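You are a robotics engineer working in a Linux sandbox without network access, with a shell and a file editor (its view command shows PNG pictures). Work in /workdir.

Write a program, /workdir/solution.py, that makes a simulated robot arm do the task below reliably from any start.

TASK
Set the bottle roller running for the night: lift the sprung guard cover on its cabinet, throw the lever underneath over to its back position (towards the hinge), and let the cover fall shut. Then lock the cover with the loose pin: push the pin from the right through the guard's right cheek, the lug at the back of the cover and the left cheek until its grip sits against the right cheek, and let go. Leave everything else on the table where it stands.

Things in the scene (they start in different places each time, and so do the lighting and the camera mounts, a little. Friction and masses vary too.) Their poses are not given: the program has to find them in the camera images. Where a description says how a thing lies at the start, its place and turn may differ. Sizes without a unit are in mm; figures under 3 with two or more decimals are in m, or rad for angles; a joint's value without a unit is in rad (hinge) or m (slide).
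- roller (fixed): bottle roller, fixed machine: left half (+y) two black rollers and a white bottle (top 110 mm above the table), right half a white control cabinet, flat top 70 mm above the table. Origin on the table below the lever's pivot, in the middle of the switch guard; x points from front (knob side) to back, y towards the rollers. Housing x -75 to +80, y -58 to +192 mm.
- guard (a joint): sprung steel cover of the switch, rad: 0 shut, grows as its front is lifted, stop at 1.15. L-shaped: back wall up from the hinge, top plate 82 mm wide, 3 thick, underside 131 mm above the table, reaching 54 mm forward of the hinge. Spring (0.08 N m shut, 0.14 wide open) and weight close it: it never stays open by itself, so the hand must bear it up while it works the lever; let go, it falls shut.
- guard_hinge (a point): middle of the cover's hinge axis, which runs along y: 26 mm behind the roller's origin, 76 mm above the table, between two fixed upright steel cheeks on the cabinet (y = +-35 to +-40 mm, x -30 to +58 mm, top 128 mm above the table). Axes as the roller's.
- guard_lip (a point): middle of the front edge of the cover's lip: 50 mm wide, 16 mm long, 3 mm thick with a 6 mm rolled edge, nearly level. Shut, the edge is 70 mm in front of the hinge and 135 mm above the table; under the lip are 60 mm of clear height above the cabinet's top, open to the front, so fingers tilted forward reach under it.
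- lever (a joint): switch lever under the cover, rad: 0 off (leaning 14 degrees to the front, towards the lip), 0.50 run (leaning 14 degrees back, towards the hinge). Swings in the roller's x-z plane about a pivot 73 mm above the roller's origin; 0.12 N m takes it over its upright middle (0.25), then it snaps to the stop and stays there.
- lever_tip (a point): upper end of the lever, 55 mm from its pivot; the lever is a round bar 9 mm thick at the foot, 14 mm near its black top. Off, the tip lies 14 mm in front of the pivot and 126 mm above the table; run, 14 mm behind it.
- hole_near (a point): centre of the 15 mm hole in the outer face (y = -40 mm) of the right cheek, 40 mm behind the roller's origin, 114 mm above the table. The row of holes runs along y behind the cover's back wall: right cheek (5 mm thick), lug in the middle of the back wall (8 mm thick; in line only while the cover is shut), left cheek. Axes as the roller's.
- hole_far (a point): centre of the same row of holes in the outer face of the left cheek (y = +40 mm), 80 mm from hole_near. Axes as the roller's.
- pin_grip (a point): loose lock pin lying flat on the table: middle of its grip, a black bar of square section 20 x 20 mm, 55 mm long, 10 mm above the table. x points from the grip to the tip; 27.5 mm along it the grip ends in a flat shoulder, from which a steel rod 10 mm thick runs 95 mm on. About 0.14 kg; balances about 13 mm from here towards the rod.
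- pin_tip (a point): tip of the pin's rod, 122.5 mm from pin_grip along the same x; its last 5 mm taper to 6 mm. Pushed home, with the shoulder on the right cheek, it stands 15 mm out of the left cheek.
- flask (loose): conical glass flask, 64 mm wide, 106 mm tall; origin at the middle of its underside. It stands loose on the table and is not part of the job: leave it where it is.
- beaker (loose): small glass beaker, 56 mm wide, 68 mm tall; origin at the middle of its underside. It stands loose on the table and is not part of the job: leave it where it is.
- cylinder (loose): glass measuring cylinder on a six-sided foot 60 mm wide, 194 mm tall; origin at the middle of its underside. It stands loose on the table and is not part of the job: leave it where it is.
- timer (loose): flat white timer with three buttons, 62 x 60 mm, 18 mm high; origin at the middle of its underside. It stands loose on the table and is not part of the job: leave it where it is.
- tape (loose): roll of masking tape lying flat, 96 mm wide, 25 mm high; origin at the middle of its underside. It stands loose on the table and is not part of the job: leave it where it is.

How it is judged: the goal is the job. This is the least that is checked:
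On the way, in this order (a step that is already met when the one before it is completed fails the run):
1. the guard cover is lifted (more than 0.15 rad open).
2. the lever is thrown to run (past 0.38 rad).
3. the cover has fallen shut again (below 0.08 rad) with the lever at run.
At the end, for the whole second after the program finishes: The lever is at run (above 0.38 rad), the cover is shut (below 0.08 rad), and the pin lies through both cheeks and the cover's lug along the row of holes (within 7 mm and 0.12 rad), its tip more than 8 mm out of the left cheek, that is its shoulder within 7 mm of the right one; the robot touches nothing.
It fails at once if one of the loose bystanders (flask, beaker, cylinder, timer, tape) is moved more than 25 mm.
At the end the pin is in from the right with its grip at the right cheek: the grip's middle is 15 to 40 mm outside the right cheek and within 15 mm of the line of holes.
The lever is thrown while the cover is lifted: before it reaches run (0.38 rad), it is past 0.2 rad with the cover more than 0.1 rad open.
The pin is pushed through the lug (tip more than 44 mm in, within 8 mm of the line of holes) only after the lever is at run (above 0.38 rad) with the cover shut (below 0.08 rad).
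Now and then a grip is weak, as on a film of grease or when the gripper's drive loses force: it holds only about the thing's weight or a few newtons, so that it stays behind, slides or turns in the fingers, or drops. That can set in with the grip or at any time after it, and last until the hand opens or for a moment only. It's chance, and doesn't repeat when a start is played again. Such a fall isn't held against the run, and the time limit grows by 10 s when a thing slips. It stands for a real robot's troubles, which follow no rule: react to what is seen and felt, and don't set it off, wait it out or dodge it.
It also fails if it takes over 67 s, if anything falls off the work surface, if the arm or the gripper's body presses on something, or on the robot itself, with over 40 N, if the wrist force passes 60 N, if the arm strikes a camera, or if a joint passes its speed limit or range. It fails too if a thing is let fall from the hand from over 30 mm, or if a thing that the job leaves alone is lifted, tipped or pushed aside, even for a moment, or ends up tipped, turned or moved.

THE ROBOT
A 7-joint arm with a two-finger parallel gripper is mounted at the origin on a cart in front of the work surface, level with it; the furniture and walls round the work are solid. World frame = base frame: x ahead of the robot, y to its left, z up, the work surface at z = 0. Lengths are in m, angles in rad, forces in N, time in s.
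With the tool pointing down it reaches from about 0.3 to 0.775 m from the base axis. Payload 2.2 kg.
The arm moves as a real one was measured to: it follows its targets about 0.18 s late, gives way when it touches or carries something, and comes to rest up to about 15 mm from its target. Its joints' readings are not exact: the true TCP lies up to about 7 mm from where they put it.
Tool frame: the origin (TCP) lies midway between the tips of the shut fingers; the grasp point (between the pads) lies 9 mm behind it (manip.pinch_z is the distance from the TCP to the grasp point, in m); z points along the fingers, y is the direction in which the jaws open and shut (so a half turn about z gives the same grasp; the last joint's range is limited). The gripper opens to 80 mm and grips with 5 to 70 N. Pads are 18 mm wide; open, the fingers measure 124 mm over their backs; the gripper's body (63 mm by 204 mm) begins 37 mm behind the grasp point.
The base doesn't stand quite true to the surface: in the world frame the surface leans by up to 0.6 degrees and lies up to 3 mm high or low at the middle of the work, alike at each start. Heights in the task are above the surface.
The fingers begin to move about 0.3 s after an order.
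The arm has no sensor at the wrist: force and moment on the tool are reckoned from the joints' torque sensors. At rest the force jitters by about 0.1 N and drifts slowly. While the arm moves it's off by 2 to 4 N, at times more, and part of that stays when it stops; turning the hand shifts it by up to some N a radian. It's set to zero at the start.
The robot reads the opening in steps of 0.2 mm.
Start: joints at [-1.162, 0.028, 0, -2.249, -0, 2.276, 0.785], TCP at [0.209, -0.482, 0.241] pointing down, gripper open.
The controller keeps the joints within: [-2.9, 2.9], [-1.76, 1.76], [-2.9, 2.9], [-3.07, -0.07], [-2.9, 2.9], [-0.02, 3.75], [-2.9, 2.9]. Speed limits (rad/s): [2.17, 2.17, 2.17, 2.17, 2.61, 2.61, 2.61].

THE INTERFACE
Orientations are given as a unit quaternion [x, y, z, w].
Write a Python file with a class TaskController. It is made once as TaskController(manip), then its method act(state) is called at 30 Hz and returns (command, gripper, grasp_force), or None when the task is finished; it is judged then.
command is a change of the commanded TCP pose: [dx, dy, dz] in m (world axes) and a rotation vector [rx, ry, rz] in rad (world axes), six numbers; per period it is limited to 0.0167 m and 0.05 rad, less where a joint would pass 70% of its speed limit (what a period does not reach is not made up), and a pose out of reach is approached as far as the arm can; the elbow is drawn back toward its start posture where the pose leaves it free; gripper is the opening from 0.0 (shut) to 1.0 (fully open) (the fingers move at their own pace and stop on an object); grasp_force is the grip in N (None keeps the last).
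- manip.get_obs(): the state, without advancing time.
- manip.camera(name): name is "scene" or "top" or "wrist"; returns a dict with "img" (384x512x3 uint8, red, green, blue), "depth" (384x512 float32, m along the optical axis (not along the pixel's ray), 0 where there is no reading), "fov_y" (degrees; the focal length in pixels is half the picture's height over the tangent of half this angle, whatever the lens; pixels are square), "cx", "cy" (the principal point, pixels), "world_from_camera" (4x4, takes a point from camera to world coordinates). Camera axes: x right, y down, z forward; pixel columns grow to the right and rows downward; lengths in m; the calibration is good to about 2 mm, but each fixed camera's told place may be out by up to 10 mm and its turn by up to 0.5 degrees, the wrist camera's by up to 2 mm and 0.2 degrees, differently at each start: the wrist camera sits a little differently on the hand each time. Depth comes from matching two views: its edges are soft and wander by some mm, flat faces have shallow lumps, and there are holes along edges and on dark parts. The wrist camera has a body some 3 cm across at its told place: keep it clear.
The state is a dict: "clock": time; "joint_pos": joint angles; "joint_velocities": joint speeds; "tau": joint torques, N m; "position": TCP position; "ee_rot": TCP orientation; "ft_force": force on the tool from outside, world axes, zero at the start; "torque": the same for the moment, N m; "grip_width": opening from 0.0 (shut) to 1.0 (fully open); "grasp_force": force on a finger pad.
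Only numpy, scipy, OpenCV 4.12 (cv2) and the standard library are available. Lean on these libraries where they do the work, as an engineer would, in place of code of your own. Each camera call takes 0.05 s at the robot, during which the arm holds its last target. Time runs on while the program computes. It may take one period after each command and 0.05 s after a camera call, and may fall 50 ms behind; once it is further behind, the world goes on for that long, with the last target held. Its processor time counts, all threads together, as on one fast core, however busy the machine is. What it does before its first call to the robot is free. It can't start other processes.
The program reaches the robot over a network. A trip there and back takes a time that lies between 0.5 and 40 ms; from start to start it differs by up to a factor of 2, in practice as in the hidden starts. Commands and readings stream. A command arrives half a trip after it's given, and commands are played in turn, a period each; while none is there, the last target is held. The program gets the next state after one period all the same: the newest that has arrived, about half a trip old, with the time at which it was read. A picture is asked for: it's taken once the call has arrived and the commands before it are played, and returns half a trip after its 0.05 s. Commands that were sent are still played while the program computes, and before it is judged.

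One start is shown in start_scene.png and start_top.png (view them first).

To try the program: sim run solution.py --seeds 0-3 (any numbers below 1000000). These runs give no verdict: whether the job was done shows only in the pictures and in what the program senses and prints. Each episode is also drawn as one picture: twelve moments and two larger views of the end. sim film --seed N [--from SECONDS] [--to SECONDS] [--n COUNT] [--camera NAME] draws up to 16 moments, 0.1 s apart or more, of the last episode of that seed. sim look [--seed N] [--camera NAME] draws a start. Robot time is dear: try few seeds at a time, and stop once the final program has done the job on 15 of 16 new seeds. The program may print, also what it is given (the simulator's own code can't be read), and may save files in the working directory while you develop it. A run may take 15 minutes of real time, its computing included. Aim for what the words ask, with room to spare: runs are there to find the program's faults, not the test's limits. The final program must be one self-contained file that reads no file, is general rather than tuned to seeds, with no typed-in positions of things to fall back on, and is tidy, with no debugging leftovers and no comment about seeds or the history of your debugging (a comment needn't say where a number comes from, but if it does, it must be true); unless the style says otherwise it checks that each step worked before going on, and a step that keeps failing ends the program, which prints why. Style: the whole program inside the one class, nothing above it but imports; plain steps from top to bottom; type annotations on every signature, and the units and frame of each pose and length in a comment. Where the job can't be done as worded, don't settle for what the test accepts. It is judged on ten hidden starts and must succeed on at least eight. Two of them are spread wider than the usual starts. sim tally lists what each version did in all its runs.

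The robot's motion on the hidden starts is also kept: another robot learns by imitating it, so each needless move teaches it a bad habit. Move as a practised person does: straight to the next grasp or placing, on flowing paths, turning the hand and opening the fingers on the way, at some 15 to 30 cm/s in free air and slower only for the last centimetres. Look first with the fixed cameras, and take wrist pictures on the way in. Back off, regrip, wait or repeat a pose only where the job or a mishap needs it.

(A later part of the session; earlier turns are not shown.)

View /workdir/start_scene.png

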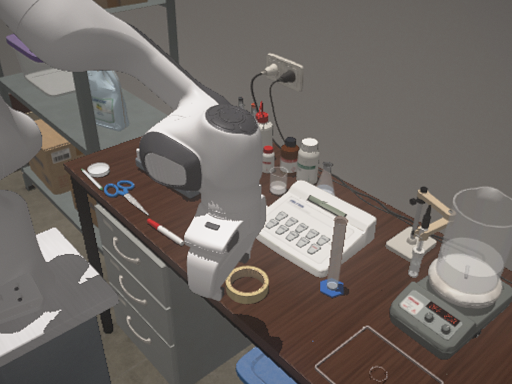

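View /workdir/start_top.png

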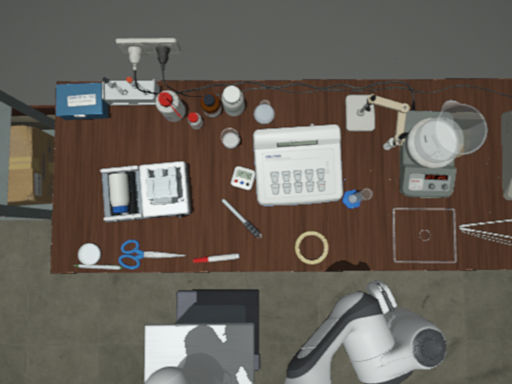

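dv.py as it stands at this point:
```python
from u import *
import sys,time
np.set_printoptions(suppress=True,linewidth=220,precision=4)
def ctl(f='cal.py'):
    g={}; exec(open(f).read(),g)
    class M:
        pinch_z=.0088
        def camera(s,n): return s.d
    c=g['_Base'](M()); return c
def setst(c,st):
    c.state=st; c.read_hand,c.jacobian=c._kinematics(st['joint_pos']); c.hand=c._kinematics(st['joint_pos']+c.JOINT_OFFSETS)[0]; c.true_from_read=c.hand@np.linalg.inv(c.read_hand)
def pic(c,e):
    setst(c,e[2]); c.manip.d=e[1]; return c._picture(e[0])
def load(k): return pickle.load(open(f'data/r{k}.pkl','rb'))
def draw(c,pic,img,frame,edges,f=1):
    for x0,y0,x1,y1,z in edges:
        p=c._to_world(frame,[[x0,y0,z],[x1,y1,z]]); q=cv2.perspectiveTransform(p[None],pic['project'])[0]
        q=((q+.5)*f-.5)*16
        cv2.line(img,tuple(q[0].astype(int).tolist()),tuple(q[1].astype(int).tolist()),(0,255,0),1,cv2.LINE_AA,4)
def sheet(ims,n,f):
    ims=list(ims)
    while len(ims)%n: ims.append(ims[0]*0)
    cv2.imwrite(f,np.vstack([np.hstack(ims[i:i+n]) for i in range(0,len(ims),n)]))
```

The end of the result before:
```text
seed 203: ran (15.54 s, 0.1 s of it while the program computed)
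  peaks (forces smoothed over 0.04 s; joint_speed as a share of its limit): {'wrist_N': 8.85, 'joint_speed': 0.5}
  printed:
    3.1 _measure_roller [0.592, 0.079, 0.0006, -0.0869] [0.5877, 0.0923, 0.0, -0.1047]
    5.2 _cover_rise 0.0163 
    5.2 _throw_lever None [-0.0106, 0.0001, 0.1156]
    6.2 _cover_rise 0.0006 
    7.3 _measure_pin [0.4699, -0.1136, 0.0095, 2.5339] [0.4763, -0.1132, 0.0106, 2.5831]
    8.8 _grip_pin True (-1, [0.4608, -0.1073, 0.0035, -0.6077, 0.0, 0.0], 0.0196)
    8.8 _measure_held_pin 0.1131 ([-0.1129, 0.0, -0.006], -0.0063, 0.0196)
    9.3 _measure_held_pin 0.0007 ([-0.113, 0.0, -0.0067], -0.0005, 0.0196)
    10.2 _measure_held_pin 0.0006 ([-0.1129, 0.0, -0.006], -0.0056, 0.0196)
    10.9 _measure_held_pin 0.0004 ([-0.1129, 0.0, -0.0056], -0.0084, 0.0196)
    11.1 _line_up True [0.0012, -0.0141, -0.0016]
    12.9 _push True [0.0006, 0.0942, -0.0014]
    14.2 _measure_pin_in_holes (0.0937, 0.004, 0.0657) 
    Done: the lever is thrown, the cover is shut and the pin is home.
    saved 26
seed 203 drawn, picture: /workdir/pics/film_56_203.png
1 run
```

```bash
cd /workdir && cat > t10.py <<'E'
from dv import *
c=ctl('dev.py')
ims=[]
for k in (26,24,25):
    d=load(k); c.camera_shift=d['vars']['camera_shift']; c.mount=d['vars']['mount']
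    for e in d['pics']:
        if e[0]=='wrist' and .2<e[2]['grip_width']<.27:
            p=pic(c,e); x,y,z=c._points_in_hand(p).T
            s=(abs(y)<.005)&(x>-.004)&(x<.076)&(z<.03)
            h=np.histogram(x[s],np.arange(0,.04,.002))[0]
            print(k,round(e[2]['clock'],1),round(e[2]['grasp_force']),s.sum(),h, np.std(z[s&(x>0)&(x<.03)]).round(5))
E
python3 t10.py; sim run solution.py --seeds 204-209
```

```text
26 8.8 50 15339 [ 291  285  305  265  281  317  376  333  322  346  328  316  382  414  405  385  410  456 1466] 0.00057
26 9.3 50 13992 [ 290  270  297  281  277  335  351  336  333  347  315  335  380  413  406  641  609  659 1286] 0.00194
26 10.2 50 7564 [234 263 208 291 249 316 350 280 223 230 301 325 369 392 318 379 336 408 941] 0.00056
26 10.9 50 7516 [226 262 200 205 222 262 306 294 300 309 277 271 337 369 365 362 387 451 980] 0.00168
24 9.6 50 15593 [288 296 293 312 252 321 381 342 327 360 366 296 376 438 395 407 395 438 639] 0.00056
24 10.1 50 14213 [300 276 303 301 268 316 361 354 313 357 364 309 379 430 406 455 652 666 758] 0.00056
24 12.4 50 7683 [256 258 258 270 204 238 252 247 258 334 353 246 336 351 348 368 338 366 568] 0.00182
24 13.1 50 7485 [225 242 222 195 238 291 329 254 307 268 258 312 298 369 365 359 406 398 458] 0.00192
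25 9.8 50 15113 [ 286  273  238  297  374  316  320  329  312  292  363  403  367  376  385  411  835 1283  233] 0.00057
25 10.3 32 13658 [271 272 267 293 368 325 318 318 326 293 344 410 368 570 606 569 828 979 271] 0.01062
25 12.6 32 6629 [258 198 162 235 343 304 267 239 293 198 225 320 267 298 360 387 746 756  22] 0.00187
25 18.9 50 15255 [320 281 285 289 286 279 337 360 335 345 337 325 326 419 404 380 384 423 464] 0.00056
25 19.4 50 12974 [315 300 281 294 266 279 350 355 325 339 363 317 348 395 413 456 587 596 608] 0.00056
25 21.8 50 6702 [266 192 228 218 190 233 288 236 215 261 280 286 308 337 342 283 312 269 359] 0.00058
25 22.4 50 6579 [245 232 248 209 220 266 279 256 219 251 253 237 274 214 289 306 264 267 314] 0.00057
seed 204: ran (17.51 s, 0.17 s of it while the program computed)
  peaks (forces smoothed over 0.04 s; joint_speed as a share of its limit): {'wrist_N': 7.8, 'joint_speed': 0.59}
  printed:
    Done: the lever is thrown, the cover is shut and the pin is home.
seed 205: ran (19.72 s, 0.27 s of it while the program computed)
  peaks (forces smoothed over 0.04 s; joint_speed as a share of its limit): {'wrist_N': 6.19, 'joint_speed': 0.61}
  printed:
    The pin is badly held: laying it down for a new grip.
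    Done: the lever is thrown, the cover is shut and the pin is home.
seed 206: ran (18.7 s, 0.22 s of it while the program computed)
  peaks (forces smoothed over 0.04 s; joint_speed as a share of its limit): {'wrist_N': 7.57, 'joint_speed': 0.42}
  printed:
    Done: the lever is thrown, the cover is shut and the pin is home.
seed 207: ran (17.0 s, 0.27 s of it while the program computed)
  peaks (forces smoothed over 0.04 s; joint_speed as a share of its limit): {'wrist_N': 9.23, 'joint_speed': 0.53}
  printed:
    Done: the lever is thrown, the cover is shut and the pin is home.
seed 208: ran (17.39 s, 0.14 s of it while the program computed)
  peaks (forces smoothed over 0.04 s; joint_speed as a share of its limit): {'wrist_N': 11.84, 'joint_speed': 0.36}
  printed:
    Done: the lever is thrown, the cover is shut and the pin is home.
seed 209: ran (18.78 s, 0.19 s of it while the program computed)
  peaks (forces smoothed over 0.04 s; joint_speed as a share of its limit): {'wrist_N': 9.56, 'joint_speed': 0.4}
  printed:
    Done: the lever is thrown, the cover is shut and the pin is home.
seed 204 drawn, picture: /workdir/pics/film_62_204.png
seed 205 drawn, picture: /workdir/pics/film_62_205.png
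seed 206 drawn, picture: /workdir/pics/film_62_206.png
seed 207 drawn, picture: /workdir/pics/film_62_207.png
seed 208 drawn, picture: /workdir/pics/film_62_208.png
seed 209 drawn, picture: /workdir/pics/film_62_209.png
6 run
```

```bash
cd /workdir && sim film --seed 205 --from 8.5 --to 13.0 --n 16 --camera wrist; cat > ends.py <<'E'
import cv2,sys,numpy as np,glob
ims=[]
for s in sys.argv[1:]:
    f=sorted(glob.glob(f'pics/film_*_{s}.png'),key=lambda f:int(f.split('_')[1]))[0]
    im=cv2.resize(cv2.imread(f)[675:],None,fx=.65,fy=.65,interpolation=cv2.INTER_AREA); cv2.putText(im,s,(100,20),0,.6,(0,255,0),2); ims.append(im)
cv2.imwrite('a.png',np.vstack([np.hstack(ims[i:i+2]) for i in range(0,len(ims),2)]))
E
python3 ends.py 200 202 204 205 206 207 208 209
```

View /workdir/a.png

View /workdir/pics/part_3_205.png

```text
picture: /workdir/pics/part_3_205.png
```

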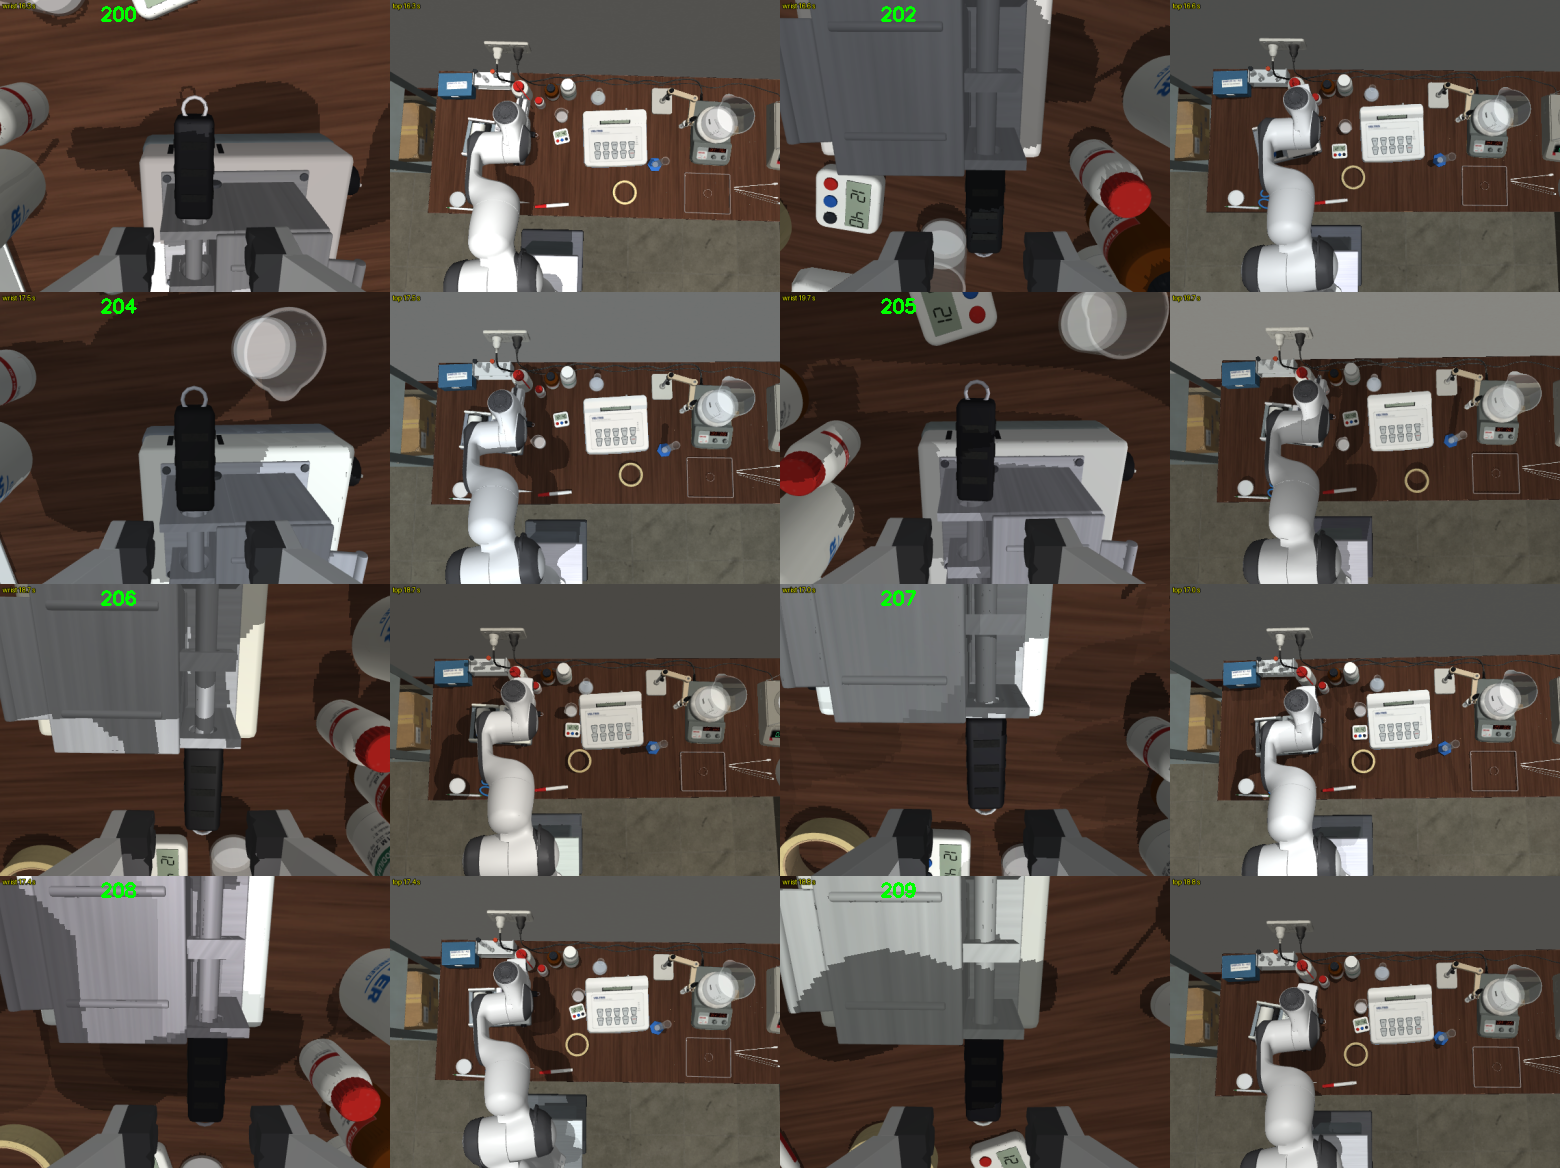

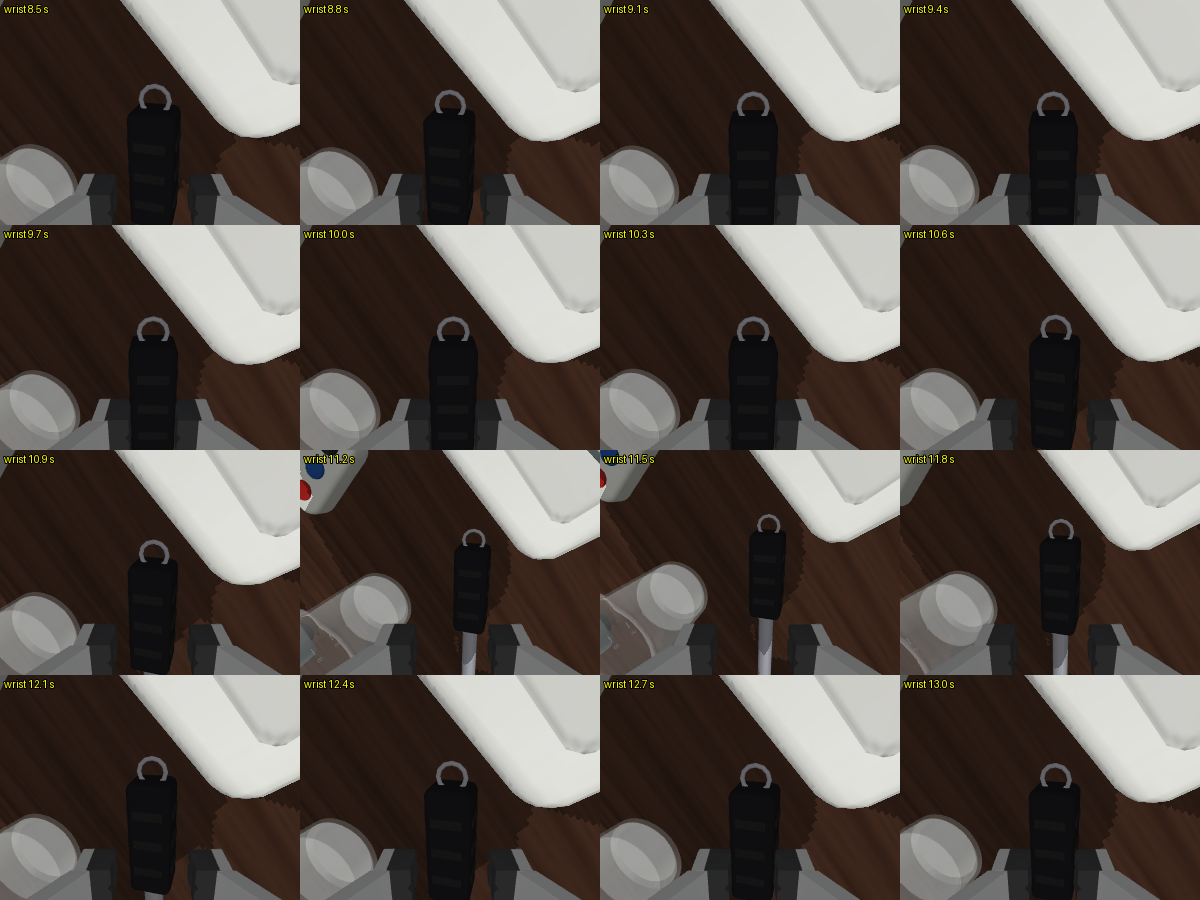

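```bash
cd /workdir && sim run dev.py --seeds 205 | grep -v _travel; cat > t11.py <<'E'
from dv import *
import os
for k in range(5,29):
    if not os.path.exists(f'data/r{k}.pkl'): continue
    L=load(k)['log']; i=[j for j,e in enumerate(L) if e['out'] is not None and e['out'][1]==0 and e['st']['grip_width']<.28]
    if i: print(k,[(round(e['st']['grip_width']*80,1),round(e['st']['grasp_force'])) for e in L[i[0]:i[0]+14:1]])
E
python3 t11.py
```

```text
seed 205: ran (16.0 s, 0.12 s of it while the program computed)
  peaks (forces smoothed over 0.04 s; joint_speed as a share of its limit): {'wrist_N': 6.93, 'joint_speed': 0.61}
  printed:
    3.0 _measure_roller [0.5986, 0.0652, 0.0034, -0.1116] [0.5997, 0.0643, 0.0, -0.1047]
    5.1 _cover_rise 0.0162 
    5.1 _throw_lever None [-0.0106, 0.0001, 0.1145]
    6.1 _cover_rise 0.0005 
    7.2 _measure_pin [0.5085, -0.1399, 0.013, 2.5303] [0.5121, -0.1394, 0.0134, 2.5133]
    8.8 _grip_pin True (-1, [0.4995, -0.1336, 0.013, -0.6113, 0.0, 0.26], 0.0201)
    8.8 _measure_held_pin 0.116 ([-0.1159, 0.0, 0.0015], -0.005, 0.0201)
    9.3 _measure_held_pin 0.0014 ([-0.1161, 0.0, 0.0001], 0.0053, 0.0201)
    10.4 _measure_held_pin 0.002 ([-0.1159, 0.0, 0.0022], -0.0094, 0.0201)
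    11.1 _measure_held_pin 0.0006 ([-0.1159, 0.0, 0.0016], -0.0053, 0.0201)
    11.5 _line_up True [0.0015, -0.0156, 0.0009]
    13.3 _push True [0.0004, 0.0962, -0.0012]
    14.6 _measure_pin_in_holes (0.0946, 0.0052, 0.0732) 
    Done: the lever is thrown, the cover is shut and the pin is home.
    saved 27
seed 205 drawn, picture: /workdir/pics/film_63_205.png
1 run
5 [(19.6, 36), (19.6, 50), (19.6, 50), (19.6, 50), (19.6, 50), (19.6, 50), (19.6, 50), (19.6, 50), (19.6, 50), (19.6, 50), (19.6, 50), (19.6, 50), (19.6, 50), (19.6, 50)]
6 [(19.9, 50), (19.6, 49), (19.6, 49), (19.6, 49), (19.6, 49), (19.6, 49), (19.6, 49), (19.6, 49), (19.6, 49), (19.6, 49), (19.6, 49), (19.6, 49), (19.6, 49), (19.6, 49)]
7 [(20.4, 0), (19.6, 50), (19.6, 50), (19.6, 50), (19.6, 21), (19.9, 10), (19.9, 8), (19.9, 7), (19.9, 7), (19.9, 7), (19.9, 7), (19.9, 7), (19.9, 7), (19.6, 7)]
11 [(19.6, 35), (19.6, 50), (19.6, 50), (19.6, 50), (19.6, 50), (19.6, 50), (19.6, 50), (19.6, 50), (19.6, 50), (19.6, 50), (19.6, 50), (19.6, 50), (19.6, 50), (19.6, 50)]
12 [(19.6, 38), (19.6, 50), (19.6, 50), (19.6, 50), (19.6, 50), (19.6, 50), (19.6, 50), (19.6, 50), (19.6, 50), (19.6, 50), (19.6, 50), (19.6, 50), (19.6, 50), (19.6, 50)]
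13 [(20.9, 48), (20.6, 48), (20.6, 48), (20.6, 48), (20.6, 48), (20.6, 48), (20.6, 48), (20.6, 48), (20.6, 48), (20.6, 48), (20.6, 48), (20.6, 48), (20.6, 48), (20.6, 48)]
14 [(20.4, 0), (19.6, 50), (19.6, 50), (19.6, 50), (19.6, 50), (19.6, 50), (19.6, 50), (19.6, 50), (19.6, 50), (19.6, 50), (19.6, 50), (19.6, 50), (19.6, 50), (19.6, 50)]
16 [(19.6, 37), (19.6, 50), (19.6, 50), (19.6, 50), (19.6, 50), (19.6, 50), (19.6, 50), (19.6, 50), (19.6, 50), (19.6, 50), (19.6, 50), (19.6, 50), (19.6, 50), (19.6, 50)]
17 [(20.9, 0), (17.5, 0), (14.3, 0), (10.9, 0), (8.7, 50), (8.7, 50), (8.7, 50), (8.7, 50), (8.7, 50), (8.7, 50), (8.7, 50), (8.7, 50), (8.7, 50), (8.7, 50)]
18 [(20.1, 0), (19.6, 50), (19.6, 50), (19.6, 50), (19.6, 50), (19.6, 50), (19.6, 50), (19.6, 50), (19.6, 50), (19.6, 50), (19.6, 50), (19.6, 50), (19.6, 50), (19.6, 50)]
19 [(20.9, 0), (19.6, 50), (19.6, 50), (19.6, 50), (19.6, 50), (19.6, 50), (19.6, 50), (19.6, 50), (19.6, 50), (19.6, 50), (19.6, 50), (19.6, 50), (19.6, 50), (19.6, 50)]
20 [(20.1, 1), (19.6, 50), (19.6, 50), (19.6, 50), (19.6, 50), (19.6, 50), (19.6, 50), (19.6, 50), (19.6, 50), (19.6, 50), (19.6, 50), (19.6, 50), (19.6, 50), (19.6, 50)]
21 [(20.9, 0), (19.6, 50), (19.6, 50), (19.6, 50), (19.6, 50), (19.6, 50), (19.6, 50), (19.6, 50), (19.6, 50), (19.6, 50), (19.6, 50), (19.6, 50), (19.6, 50), (19.6, 50)]
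22 [(20.9, 0), (19.6, 50), (19.6, 50), (19.6, 50), (19.6, 50), (19.6, 50), (19.6, 50), (19.6, 50), (19.6, 50), (19.6, 50), (19.6, 50), (19.6, 50), (19.6, 50), (19.6, 50)]
23 [(20.9, 0), (19.6, 50), (19.6, 50), (19.6, 50), (19.6, 50), (19.6, 50), (19.6, 50), (19.6, 50), (19.6, 50), (19.6, 50), (19.6, 50), (19.6, 50), (19.6, 50), (19.6, 50)]
24 [(20.1, 1), (19.6, 50), (19.6, 50), (19.6, 50), (19.6, 50), (19.6, 50), (19.6, 50), (19.6, 50), (19.6, 50), (19.6, 50), (19.6, 50), (19.6, 50), (19.6, 50), (19.6, 50)]
25 [(20.9, 0), (19.6, 50), (19.6, 50), (19.6, 50), (19.6, 50), (19.6, 36), (19.6, 33), (19.6, 32), (19.6, 32), (19.6, 32), (19.6, 32), (19.6, 32), (19.6, 32), (19.6, 32)]
26 [(20.1, 0), (19.6, 50), (19.6, 50), (19.6, 50), (19.6, 50), (19.6, 50), (19.6, 50), (19.6, 50), (19.6, 50), (19.6, 50), (19.6, 50), (19.6, 50), (19.6, 50), (19.6, 50)]
27 [(20.9, 18), (20.1, 48), (20.1, 48), (20.1, 48), (20.1, 48), (20.1, 48), (20.1, 48), (20.1, 48), (20.1, 48), (20.1, 48), (20.1, 48), (20.1, 48), (20.1, 48), (20.1, 48)]
```

```bash
cd /workdir && cat > t12.py <<'E'
from dv import *
import os
c=ctl('dev.py'); rng=np.random.default_rng(0)
for k in (12,13,14,16,21,22,23,24,25,26,27):
    d=load(k); c.camera_shift=d['vars']['camera_shift']; c.mount=d['vars']['mount']
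    side=1 if d['vars']['tip'][0]>0 else -1
    for e in [e for e in d['pics'] if e[0]=='wrist' and .2<e[2]['grip_width']<.27][:3:2]:
        setst(c,e[2]); c.width=.02; c.side=side; res=[]
        c.manip.d=e[1]; c._measure_held_pin(); base=c.tip.copy()
        for t in range(40):
            sh=dict(e[1]); dep=sh['depth']
            n=cv2.GaussianBlur(rng.normal(size=dep.shape).astype(np.float32),(0,0),6); n*=0.0002/n.std()
            sh['depth']=np.where(dep>0,dep+n,0).astype(np.float32); sh['cy']=sh['cy']+rng.uniform(-4,4)
            c.manip.d=sh; r=c._measure_held_pin(); res.append(c.tip-base if r is not None else [np.nan]*3)
        res=np.array(res); print(k,side,round(e[2]['clock'],1),base,'none',np.isnan(res[:,0]).sum(),'max dev',np.nanmax(abs(res),0))
        if k in(26,27):
            c.manip.d=e[1]; x,y,z=c._points_in_hand(c._picture('wrist')).T; s=(abs(y)<.005)&(x>-.004)&(x<.076)&(z<.03)
            from scipy.stats import binned_statistic as b
            print((b(x[s],-z[s],'median',np.arange(-.004,.046,.001)).statistic*1000).round(1))
E
python3 t12.py
```

```text
12 -1 9.9 [-0.112   0.     -0.0067] none 0 max dev [0.001 0.    0.001]
12 -1 11.7 [-0.112   0.     -0.0066] none 0 max dev [0.001  0.     0.0011]
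13 -1 8.4 [-0.1129  0.     -0.0004] none 0 max dev [0.0011 0.     0.0016]
13 -1 10.1 [-0.1129  0.     -0.0001] none 0 max dev [0.0011 0.     0.0012]
14 -1 9.8 [-0.114   0.     -0.0055] none 0 max dev [0.0011 0.     0.0013]
14 -1 11.2 [-0.114   0.     -0.0056] none 0 max dev [0.0011 0.     0.0017]
16 -1 8.8 [-0.1119  0.     -0.0059] none 0 max dev [0.0011 0.     0.0013]
16 -1 10.5 [-0.1119  0.     -0.0059] none 0 max dev [0.0011 0.     0.0011]
21 1 9.5 [ 0.117   0.     -0.0062] none 0 max dev [0.0011 0.     0.0009]
21 1 19.9 [ 0.117   0.     -0.0052] none 0 max dev [0.001  0.     0.0006]
22 1 9.1 [ 0.112   0.     -0.0069] none 0 max dev [0.001  0.     0.0006]
22 1 15.6 [ 0.1133  0.     -0.0337] none 0 max dev [0.001  0.     0.0003]
23 1 8.9 [ 0.113   0.     -0.0074] none 0 max dev [0.001  0.     0.0005]
23 1 11.7 [ 0.113   0.     -0.0073] none 0 max dev [0.001  0.     0.0006]
24 -1 9.6 [-0.1129  0.     -0.0059] none 0 max dev [0.0011 0.     0.0014]
24 -1 12.4 [-0.113   0.     -0.0059] none 0 max dev [0.001  0.     0.0008]
25 -1 9.8 [-0.1169  0.     -0.0059] none 0 max dev [0.0011 0.     0.002 ]
25 -1 12.6 [-0.117   0.     -0.0059] none 0 max dev [0.0011 0.     0.0021]
26 -1 8.8 [-0.1129  0.     -0.006 ] none 0 max dev [0.0011 0.     0.0014]
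[16.8 16.9 16.7 16.6 16.6 16.6 16.6 16.6 16.6 16.5 16.5 16.7 17.  17.1 17.1 17.  16.9 16.6 16.7 16.6 16.6 16.7 16.6 16.7 16.7 16.8 17.1 17.2 17.3 17.2 16.9 16.8 16.8 16.7 16.7 16.8 16.7 16.7 16.8 16.5 15.7  9.1  5.2
 -3.  -3.  -3.  -1.8  2.8  4.5]
26 -1 10.2 [-0.1129  0.     -0.006 ] none 0 max dev [0.0011 0.     0.0012]
[16.8 16.9 16.8 16.7 16.6 16.6 16.4 16.5 16.5 16.6 16.5 16.6 16.8 17.1 17.1 17.1 16.8 16.7 16.7 16.6 16.7 16.6 16.6 16.7 16.7 16.8 17.1 17.2 17.2 17.1 16.8 16.7 16.7 16.7 16.7 16.7 16.8 16.6 16.8 16.5 15.7 11.4  9.4
  7.2  5.8 -8.6 -0.3  0.4  3.3]
27 -1 8.8 [-0.1159  0.      0.0015] none 0 max dev [0.0011 0.     0.0017]
[  9.3   9.2   9.    8.8   8.7   8.9   8.9   9.    9.1   9.1   9.5   9.5   9.3   9.5   9.    8.9   9.1   9.2   9.    9.3   9.    9.2   9.2   9.1   9.4   9.2   9.4   9.4   9.1   9.    9.    9.1   9.1   9.    9.2   8.7
   9.    9.    6.9  -0.2 -10.7 -10.8 -10.9 -10.3  -8.4  -6.5  -4.4  -9.1  -8.2]
27 -1 10.4 [-0.1159  0.      0.0022] none 0 max dev [0.0011 0.     0.0015]
[ 9.1  8.9  8.9  8.8  8.9  8.8  8.8  8.9  8.9  9.   8.9  9.5  9.2  9.5  9.   9.   8.9  8.9  8.9  9.1  9.   8.7  8.6  9.   9.3  9.8  9.5  9.5  9.1  9.1  9.   9.   9.   9.1  9.3  9.1  8.8  8.6  7.7  2.2 -1.8 -2.  -3.4
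 -2.8 -3.7 -5.  -3.7 -1.6 -0.8]
```

```bash
cd /workdir && sim run solution.py --seeds 210-215; python3 ends.py 210 211 212 213 214 215; sim tally | tail -9
```

View /workdir/a.png

```text
seed 210: ran (16.75 s, 0.19 s of it while the program computed)
  peaks (forces smoothed over 0.04 s; joint_speed as a share of its limit): {'wrist_N': 6.73, 'joint_speed': 0.36}
  printed:
    Done: the lever is thrown, the cover is shut and the pin is home.
seed 211: ran (7.52 s, 0.21 s of it while the program computed)
  peaks (forces smoothed over 0.04 s; joint_speed as a share of its limit): {'wrist_N': 6.49, 'joint_speed': 0.24}
  printed:
    Stopped: the pin lies too close to other things for the hand to reach it.
seed 212: ran (16.86 s, 0.12 s of it while the program computed)
  peaks (forces smoothed over 0.04 s; joint_speed as a share of its limit): {'wrist_N': 5.42, 'joint_speed': 0.58}
  printed:
    Done: the lever is thrown, the cover is shut and the pin is home.
seed 213: ran (18.02 s, 0.18 s of it while the program computed)
  peaks (forces smoothed over 0.04 s; joint_speed as a share of its limit): {'wrist_N': 6.37, 'joint_speed': 0.36}
  printed:
    Done: the lever is thrown, the cover is shut and the pin is home.
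seed 214: ran (17.03 s, 0.14 s of it while the program computed)
  peaks (forces smoothed over 0.04 s; joint_speed as a share of its limit): {'wrist_N': 10.66, 'joint_speed': 0.29}
  printed:
    Done: the lever is thrown, the cover is shut and the pin is home.
seed 215: ran (15.87 s)
  peaks (forces smoothed over 0.04 s; joint_speed as a share of its limit): {'wrist_N': 11.71, 'joint_speed': 0.59}
  printed:
    Done: the lever is thrown, the cover is shut and the pin is home.
seed 210 drawn, picture: /workdir/pics/film_69_210.png
seed 211 drawn, picture: /workdir/pics/film_69_211.png
seed 212 drawn, picture: /workdir/pics/film_69_212.png
seed 213 drawn, picture: /workdir/pics/film_69_213.png
seed 214 drawn, picture: /workdir/pics/film_69_214.png
seed 215 drawn, picture: /workdir/pics/film_69_215.png
6 run
version 8, dev.py: 6 runs, on seeds 100-105; peak wrist force 9 N, highest fall 0 mm, largest shift of a thing to be left alone 0 mm
version 9, dev.py: 1 runs, on seeds 105; peak wrist force 6 N, highest fall 0 mm, largest shift of a thing to be left alone 0 mm
version 10, dev.py: 4 runs, on seeds 110-113; peak wrist force 14 N, highest fall 59 mm, largest shift of a thing to be left alone 0 mm
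version 11, dev.py: 1 runs, on seeds 113; peak wrist force 16 N, highest fall 39 mm, largest shift of a thing to be left alone 0 mm
version 12, dev.py: 1 runs, on seeds 120; peak wrist force 16 N, highest fall 0 mm, largest shift of a thing to be left alone 0 mm
version 13, dev.py: 1 runs, on seeds 121; peak wrist force 11 N, highest fall 0 mm, largest shift of a thing to be left alone 0 mm
version 14, dev.py: 1 runs, on seeds 122; peak wrist force 10 N, highest fall 0 mm, largest shift of a thing to be left alone 0 mm
version 15, solution.py as it stands: 16 runs, on seeds 200-215; peak wrist force 13 N, highest fall 1 mm, largest shift of a thing to be left alone 0 mm
version 16, dev.py: 2 runs, on seeds 203,205; peak wrist force 9 N, highest fall 0 mm, largest shift of a thing to be left alone 0 mm
```

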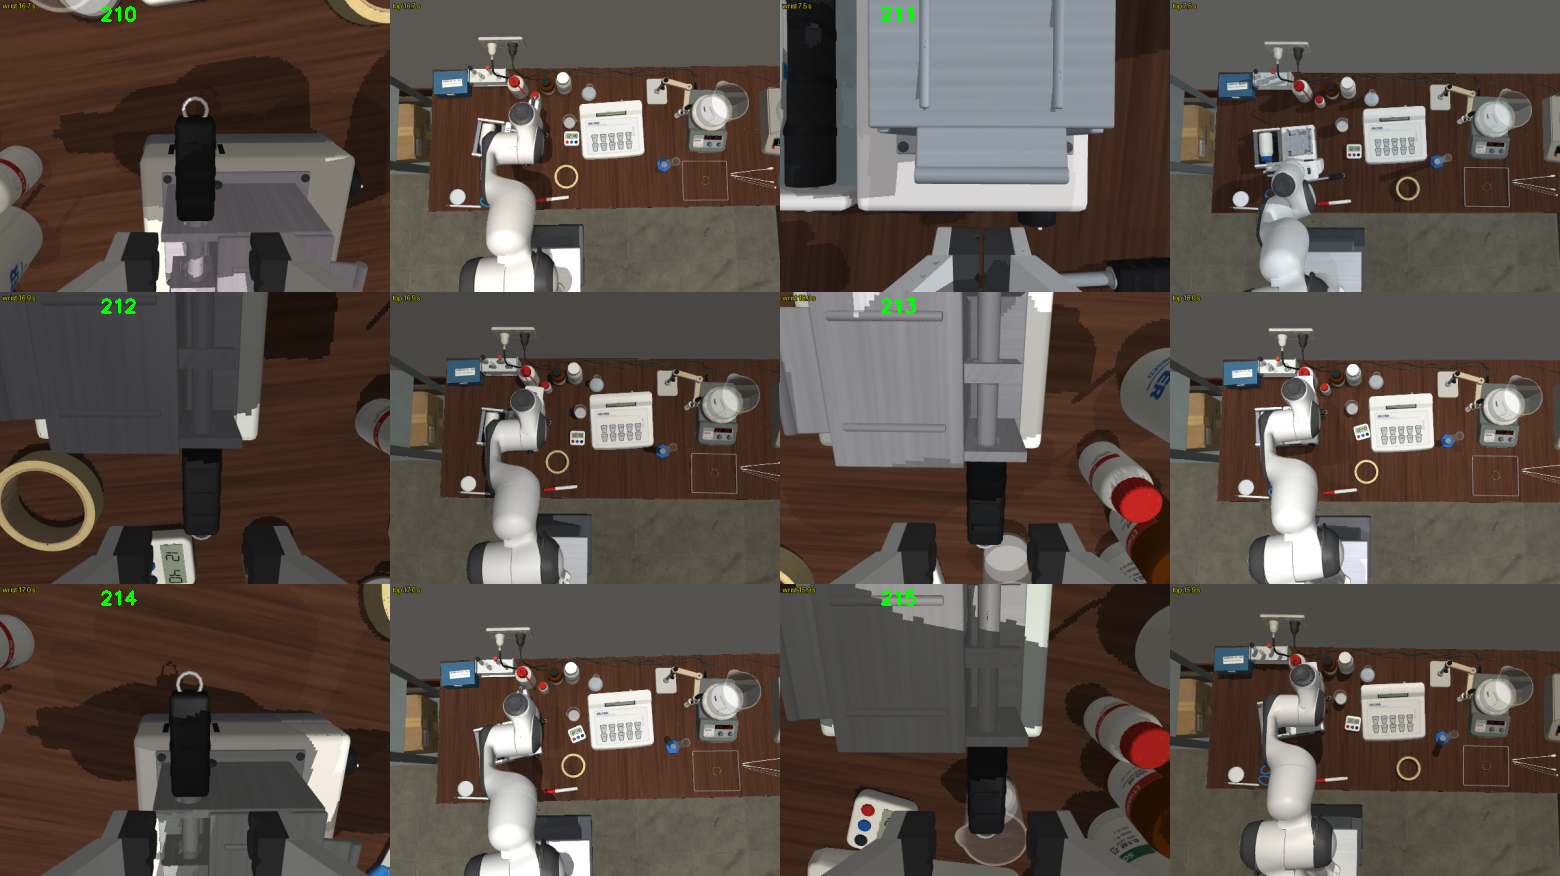

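```bash
cd /workdir && sim look --seed 211 --camera top; sim tally | grep "as it stands"; wc -l solution.py
```

```text
picture: /workdir/pics/look_3.png
version 15, solution.py as it stands: 16 runs, on seeds 200-215; peak wrist force 13 N, highest fall 1 mm, largest shift of a thing to be left alone 0 mm
910 solution.py
```

View /workdir/pics/look_3.png

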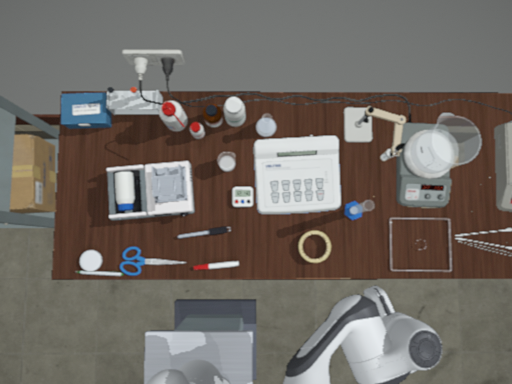

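```bash
cd /workdir && cat grab.py; cat t2.py; ls data | head -50
```

```text
import numpy as np, pickle, time, os
class TaskController:
    def __init__(s, manip):
        s.m=manip
        print([a for a in dir(manip) if not a.startswith('_')], manip.pinch_z)
    def act(s, st):
        d={n:s.m.camera(n) for n in ('scene','top','wrist')}
        d['st']=st
        k=0
        while os.path.exists(f'/workdir/data/g{k}.pkl'): k+=1
        pickle.dump(d,open(f'/workdir/data/g{k}.pkl','wb'))
        print(k, st)
        for n in ('scene','top','wrist'): print(n,{a:b for a,b in d[n].items() if a not in('img','depth')})
        return None
from dv import *
c=ctl('dev.py')
class M:
    def camera(s,n): return s.d[n]
c.manip=M()
G=[pickle.load(open(f'data/g{k}.pkl','rb')) for k in range(24)]
for k in sys.argv[1:]:
    d=load(int(k)); G.append(dict(top=d['pics'][0][1],wrist=d['pics'][1][1],st=d['pics'][0][2]))
for k,g in enumerate(G):
    c.manip.d=g; setst(c,g['st']); c.camera_shift={'top':np.zeros(3),'wrist':np.zeros(3)}; t=time.process_time(); c._survey(); t1=time.process_time(); c.obstacles[:,2]+=.003; c.pin[2]+=.003; c.roller[2]+=.003
    c.strokes=[]; c.goal=c._at_guard(-.066,.122); room,c.side,gr=c._choose_grasp(c.pin,c.HOLD); G=c._grasp_pose(c.pin,c.HOLD,*gr); ab=G+[0,0,.04,0,0,0]; c._travel(ab,ab); t2=time.process_time()
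    z=lambda:(np.cumsum([s[0][2] for s in c.strokes]).round(2),round(c._time_left(),1)); z1=z()
    if room<.002: print([(c._choose_grasp(c.pin,h),c._free_slide(h,c._choose_grasp(c.pin,h)[2])) for h in (.05,.07,.09)])
    c.strokes=[]; c.goal=G; c.tip=np.array([c.side*.1115,0,-.006]); c.pitch=0; c._travel(c._at_hole(-.04),c._at_hole(-.014),c.HOLD); t3=time.process_time()
    print(k,c.side,np.array(gr),round(room,3),z1,z(),round(c.table_front,3),np.diff([t,t1,t2,t3]).round(2))
ex1.pkl
g0.pkl
g1.pkl
g10.pkl
g11.pkl
g12.pkl
g13.pkl
g14.pkl
g15.pkl
g16.pkl
g17.pkl
g18.pkl
g19.pkl
g2.pkl
g20.pkl
g21.pkl
g22.pkl
g23.pkl
g3.pkl
g4.pkl
g5.pkl
g6.pkl
g7.pkl
g8.pkl
g9.pkl
plant.npy
r0.pkl
r1.pkl
r10.pkl
r11.pkl
r12.pkl
r13.pkl
r14.pkl
r15.pkl
r16.pkl
r17.pkl
r18.pkl
r19.pkl
r2.pkl
r20.pkl
r21.pkl
r22.pkl
r23.pkl
r24.pkl
r25.pkl
r26.pkl
r27.pkl
r3.pkl
r4.pkl
r5.pkl
```

```bash
cd /workdir && sim run grab.py --seeds 211 | head -2; cat > t13.py <<'E'
from dv import *
c=ctl('dev.py')
class M:
    def camera(s,n): return s.d[n]
c.manip=M(); g=pickle.load(open('data/g24.pkl','rb')); c.manip.d=g; setst(c,g['st']); c._survey()
print(c.pin,c.roller,c.table_front,c.table_height)
c.goal=c._at_guard(-.066,.122)
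for h in (c.HOLD,.05,.07,.09,.11): print(h,c._choose_grasp(c.pin,h))
pts=c._obstacles_near(c.pin,.22); loc=c._to_frame(c.pin,pts)
for yaw in (c.pin[3],c.pin[3]-np.pi):
    r=c._clearances(c._grasp_pose(c.pin,c.HOLD,yaw,.004,0),pts); i=np.argsort(r)[:8]; print(yaw,np.c_[loc[i],r[i]])
p=c.first_view; im=cv2.resize(g['top']['img'][...,::-1],None,fx=5,fy=5)
for q,z in zip(cv2.perspectiveTransform(pts[None],p['project'])[0],pts[:,2]): cv2.circle(im,tuple(((q+.5)*5).astype(int).tolist()),2,(0,255,0) if z<.04 else (0,0,255),-1)
draw(c,p,im,c.pin,c.PIN_EDGES,5)
cv2.imwrite('a.png',im[700:1500,650:1550])
E
python3 t13.py
```

View /workdir/a.png

```text
seed 211: ran (1.52 s)
  peaks (forces smoothed over 0.04 s; joint_speed as a share of its limit): {'wrist_N': 0.06, 'joint_speed': 0.0}
[ 0.4457 -0.0637  0.01    1.7453] [0.5683 0.0803 0.     0.1047] 0.30870962 -0.007136782244365258
0.011 (np.float64(0.0212692474520877), -1, (np.float64(-1.3962634015954636), 0.004, 0))
0.05 (np.float64(-0.0048599311834615355), -1, (np.float64(-1.3962634015954636), 0.01, 0.26))
0.07 (np.float64(-0.0048599311834615355), -1, (np.float64(-1.3962634015954636), 0.01, 0.26))
0.09 (np.float64(-0.0048599311834615425), -1, (np.float64(-1.3962634015954636), 0.01, 0.26))
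0.11 (np.float64(0.00407406658343306), -1, (np.float64(-1.3962634015954636), 0.01, 0.26))
1.7453292519943295 [[ 0.0643 -0.1171  0.0273  0.0213]
 [ 0.065  -0.1074  0.0336  0.022 ]
 [ 0.0668 -0.0996  0.053   0.0238]
 [ 0.0039  0.1085  0.016   0.024 ]
 [ 0.0455  0.1011  0.016   0.024 ]
 [ 0.036   0.1026  0.016   0.024 ]
 [ 0.0215  0.1053  0.016   0.024 ]
 [ 0.0067  0.1079  0.016   0.024 ]]
-1.3962634015954636 [[ 0.0643 -0.1171  0.0273  0.0213]
 [ 0.065  -0.1074  0.0336  0.022 ]
 [ 0.0668 -0.0996  0.053   0.0238]
 [ 0.0602 -0.1257  0.016   0.024 ]
 [ 0.0586 -0.1009  0.016   0.024 ]
 [ 0.0555 -0.0967  0.016   0.024 ]
 [ 0.052  -0.0877  0.016   0.024 ]
 [ 0.0215  0.1053  0.016   0.024 ]]
```

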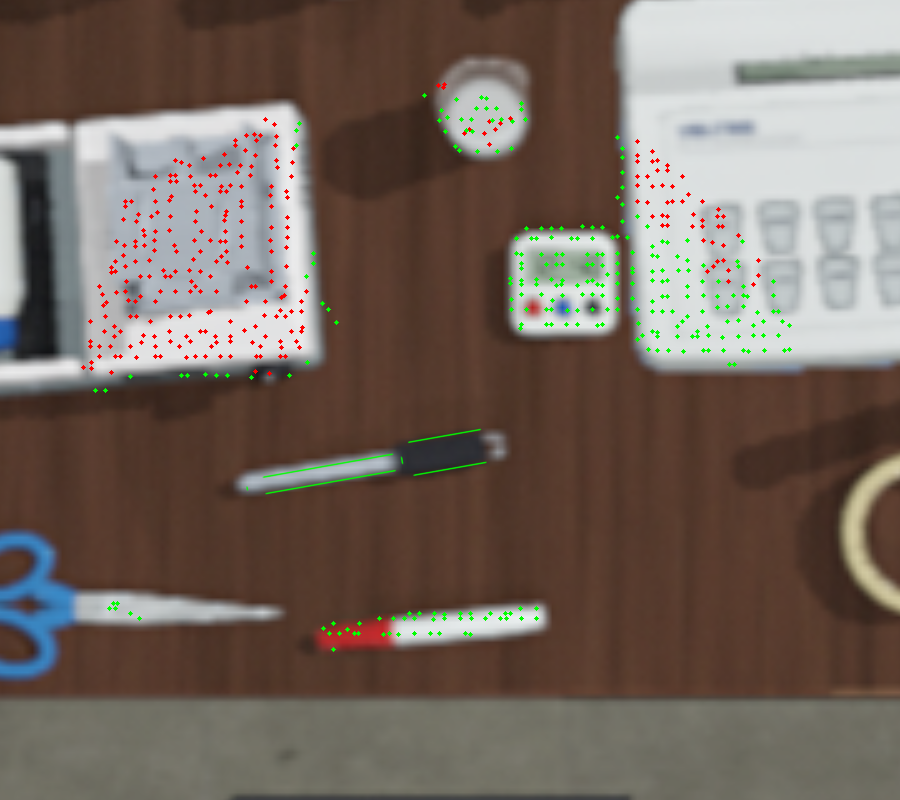

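```bash
cd /workdir && cat > t14.py <<'E'
from dv import *
a,b=load(19)['pics'][0][1],load(22)['pics'][0][1]
print('same noise?',np.abs(a['depth']-b['depth']).mean(),np.abs(a['img'].astype(int)-b['img']).mean())
c=ctl('dev.py')
class M:
    def camera(s,n): return s.d[n]
c.manip=M()
G=[pickle.load(open(f'data/g{k}.pkl','rb')) for k in range(25)]
for k in [11,12,13,14,15,16,18,19,20,21,22,23,24,25,26,27]:
    d=load(int(k)); G.append(dict(top=d['pics'][0][1],wrist=d['pics'][1][1],st=d['pics'][0][2]))
for k,g in enumerate(G):
    c.manip.d=g; setst(c,g['st']); c.camera_shift={'top':np.zeros(3),'wrist':np.zeros(3)}; c._survey()
    loc=c._to_frame(c.pin,c.obstacles); near=(abs(loc[:,1])<.05)&(loc[:,0]>-.065)&(loc[:,0]<.14)
    cl=c.first_view['cloud'].reshape(-1,3); q=c._to_frame(c.pin,cl[np.isfinite(cl[:,2])]); m=(abs(q[:,1])<.022)&(q[:,0]>-.05)&(q[:,0]<.135)
    print(k,'max z on pin',round(q[m,2].max()+.01,4),near.sum(),loc[near][:3].round(3).tolist())
E
python3 t14.py
```

```text
same noise? 0.0 0.0
0 max z on pin 0.0239 30 [[-0.047, -0.025, 0.016], [-0.047, -0.037, 0.016], [-0.048, -0.042, 0.016]]
1 max z on pin 0.0243 0 []
2 max z on pin 0.0229 5 [[0.116, 0.045, 0.016], [0.111, 0.047, 0.016], [0.107, 0.048, 0.016]]
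3 max z on pin 0.0283 0 []
4 max z on pin 0.0214 0 []
5 max z on pin 0.0275 1 [[0.041, 0.046, 0.016]]
6 max z on pin 0.0261 1 [[0.057, 0.05, 0.016]]
7 max z on pin 0.0249 5 [[-0.063, -0.044, 0.016], [-0.061, -0.043, 0.016], [-0.05, -0.047, 0.016]]
8 max z on pin 0.0271 11 [[-0.06, -0.039, 0.016], [-0.054, -0.039, 0.016], [-0.045, -0.04, 0.016]]
9 max z on pin 0.0244 7 [[-0.054, 0.034, 0.016], [-0.062, 0.031, 0.047], [-0.045, 0.046, 0.016]]
10 max z on pin 0.0275 2 [[-0.028, -0.048, 0.016], [-0.058, 0.05, 0.016]]
11 max z on pin 0.0254 0 []
12 max z on pin 0.0268 0 []
13 max z on pin 0.024 0 []
14 max z on pin 0.0308 0 []
15 max z on pin 0.0261 0 []
16 max z on pin 0.0243 0 []
17 max z on pin 0.0255 0 []
18 max z on pin 0.0304 1 [[-0.024, 0.048, 0.016]]
19 max z on pin 0.0277 0 []
20 max z on pin 0.025 0 []
21 max z on pin 0.0266 12 [[-0.053, 0.023, 0.016], [-0.059, 0.021, 0.016], [-0.055, 0.031, 0.016]]
22 max z on pin 0.0249 0 []
23 max z on pin 0.026 3 [[-0.065, -0.028, 0.016], [-0.06, -0.03, 0.016], [-0.063, -0.04, 0.074]]
24 max z on pin 0.0297 0 []
25 max z on pin 0.0242 0 []
26 max z on pin 0.029 11 [[0.0, -0.046, 0.016], [0.004, -0.047, 0.016], [-0.04, -0.041, 0.016]]
27 max z on pin 0.026 6 [[0.137, 0.049, 0.016], [-0.058, -0.034, 0.016], [-0.058, -0.037, 0.016]]
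28 max z on pin 0.0231 8 [[-0.056, -0.041, 0.016], [-0.044, -0.042, 0.016], [-0.026, -0.043, 0.016]]
29 max z on pin 0.0257 0 []
30 max z on pin 0.0223 1 [[-0.063, 0.047, 0.016]]
31 max z on pin 0.0258 0 []
32 max z on pin 0.0219 0 []
33 max z on pin 0.0257 5 [[0.088, -0.048, 0.016], [0.08, -0.044, 0.016], [0.077, -0.049, 0.016]]
34 max z on pin 0.0249 0 []
35 max z on pin 0.0219 0 []
36 max z on pin 0.028 2 [[0.135, -0.049, 0.016], [0.138, -0.04, 0.016]]
37 max z on pin 0.0252 0 []
38 max z on pin 0.0254 0 []
39 max z on pin 0.0247 11 [[0.129, 0.044, 0.016], [0.133, 0.043, 0.016], [0.139, 0.033, 0.016]]
40 max z on pin 0.0371 40 [[0.052, -0.048, 0.016], [-0.027, 0.05, 0.016], [-0.024, 0.045, 0.016]]
```

```bash
cd /workdir && sed -i "s/d={n:s.m.camera(n) for n in ('scene','top','wrist')}/d={n:s.m.camera(n) for n in ('top','wrist','scene')}/" grab.py && sim run grab.py --seeds 211 | head -1; sed -i 's/g24/g25/' t13.py; python3 t13.py
```

```text
seed 211: ran (1.52 s)
[ 0.4488 -0.0515  0.01    1.7453] [0.5683 0.0803 0.     0.1047] 0.30846807 -0.0072436316141686235
0.011 (np.float64(-0.007970826272639613), -1, (np.float64(-1.3962634015954636), 0.004, 0))
0.05 (np.float64(-0.012320439571725593), -1, (np.float64(-1.3962634015954636), 0.01, 0.26))
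0.07 (np.float64(-0.013155305784839907), -1, (np.float64(-1.3962634015954636), 0.01, 0.26))
0.09 (np.float64(-0.015772336386352313), -1, (np.float64(-1.3962634015954636), 0.007, 0.12))
0.11 (np.float64(0.002785179459480376), -1, (np.float64(-1.3962634015954636), 0.01, 0.26))
1.7453292519943295 [[ 0.014   0.0247  0.016  -0.008 ]
 [ 0.0175  0.0272  0.016  -0.0045]
 [ 0.0539 -0.1027  0.0301  0.0109]
 [ 0.0544 -0.0646  0.0775  0.0114]
 [ 0.0557 -0.095   0.0498  0.0127]
 [ 0.0561 -0.0885  0.0543  0.0131]
 [ 0.0564 -0.0821  0.0571  0.0134]
 [ 0.058  -0.0769  0.0582  0.015 ]]
-1.3962634015954636 [[ 0.014   0.0247  0.016  -0.008 ]
 [ 0.0175  0.0272  0.016  -0.0045]
 [ 0.0539 -0.1027  0.0301  0.0109]
 [ 0.0544 -0.0646  0.0775  0.0114]
 [ 0.0557 -0.095   0.0498  0.0127]
 [ 0.0561 -0.0885  0.0543  0.0131]
 [ 0.0564 -0.0821  0.0571  0.0134]
 [ 0.058  -0.0769  0.0582  0.015 ]]
```

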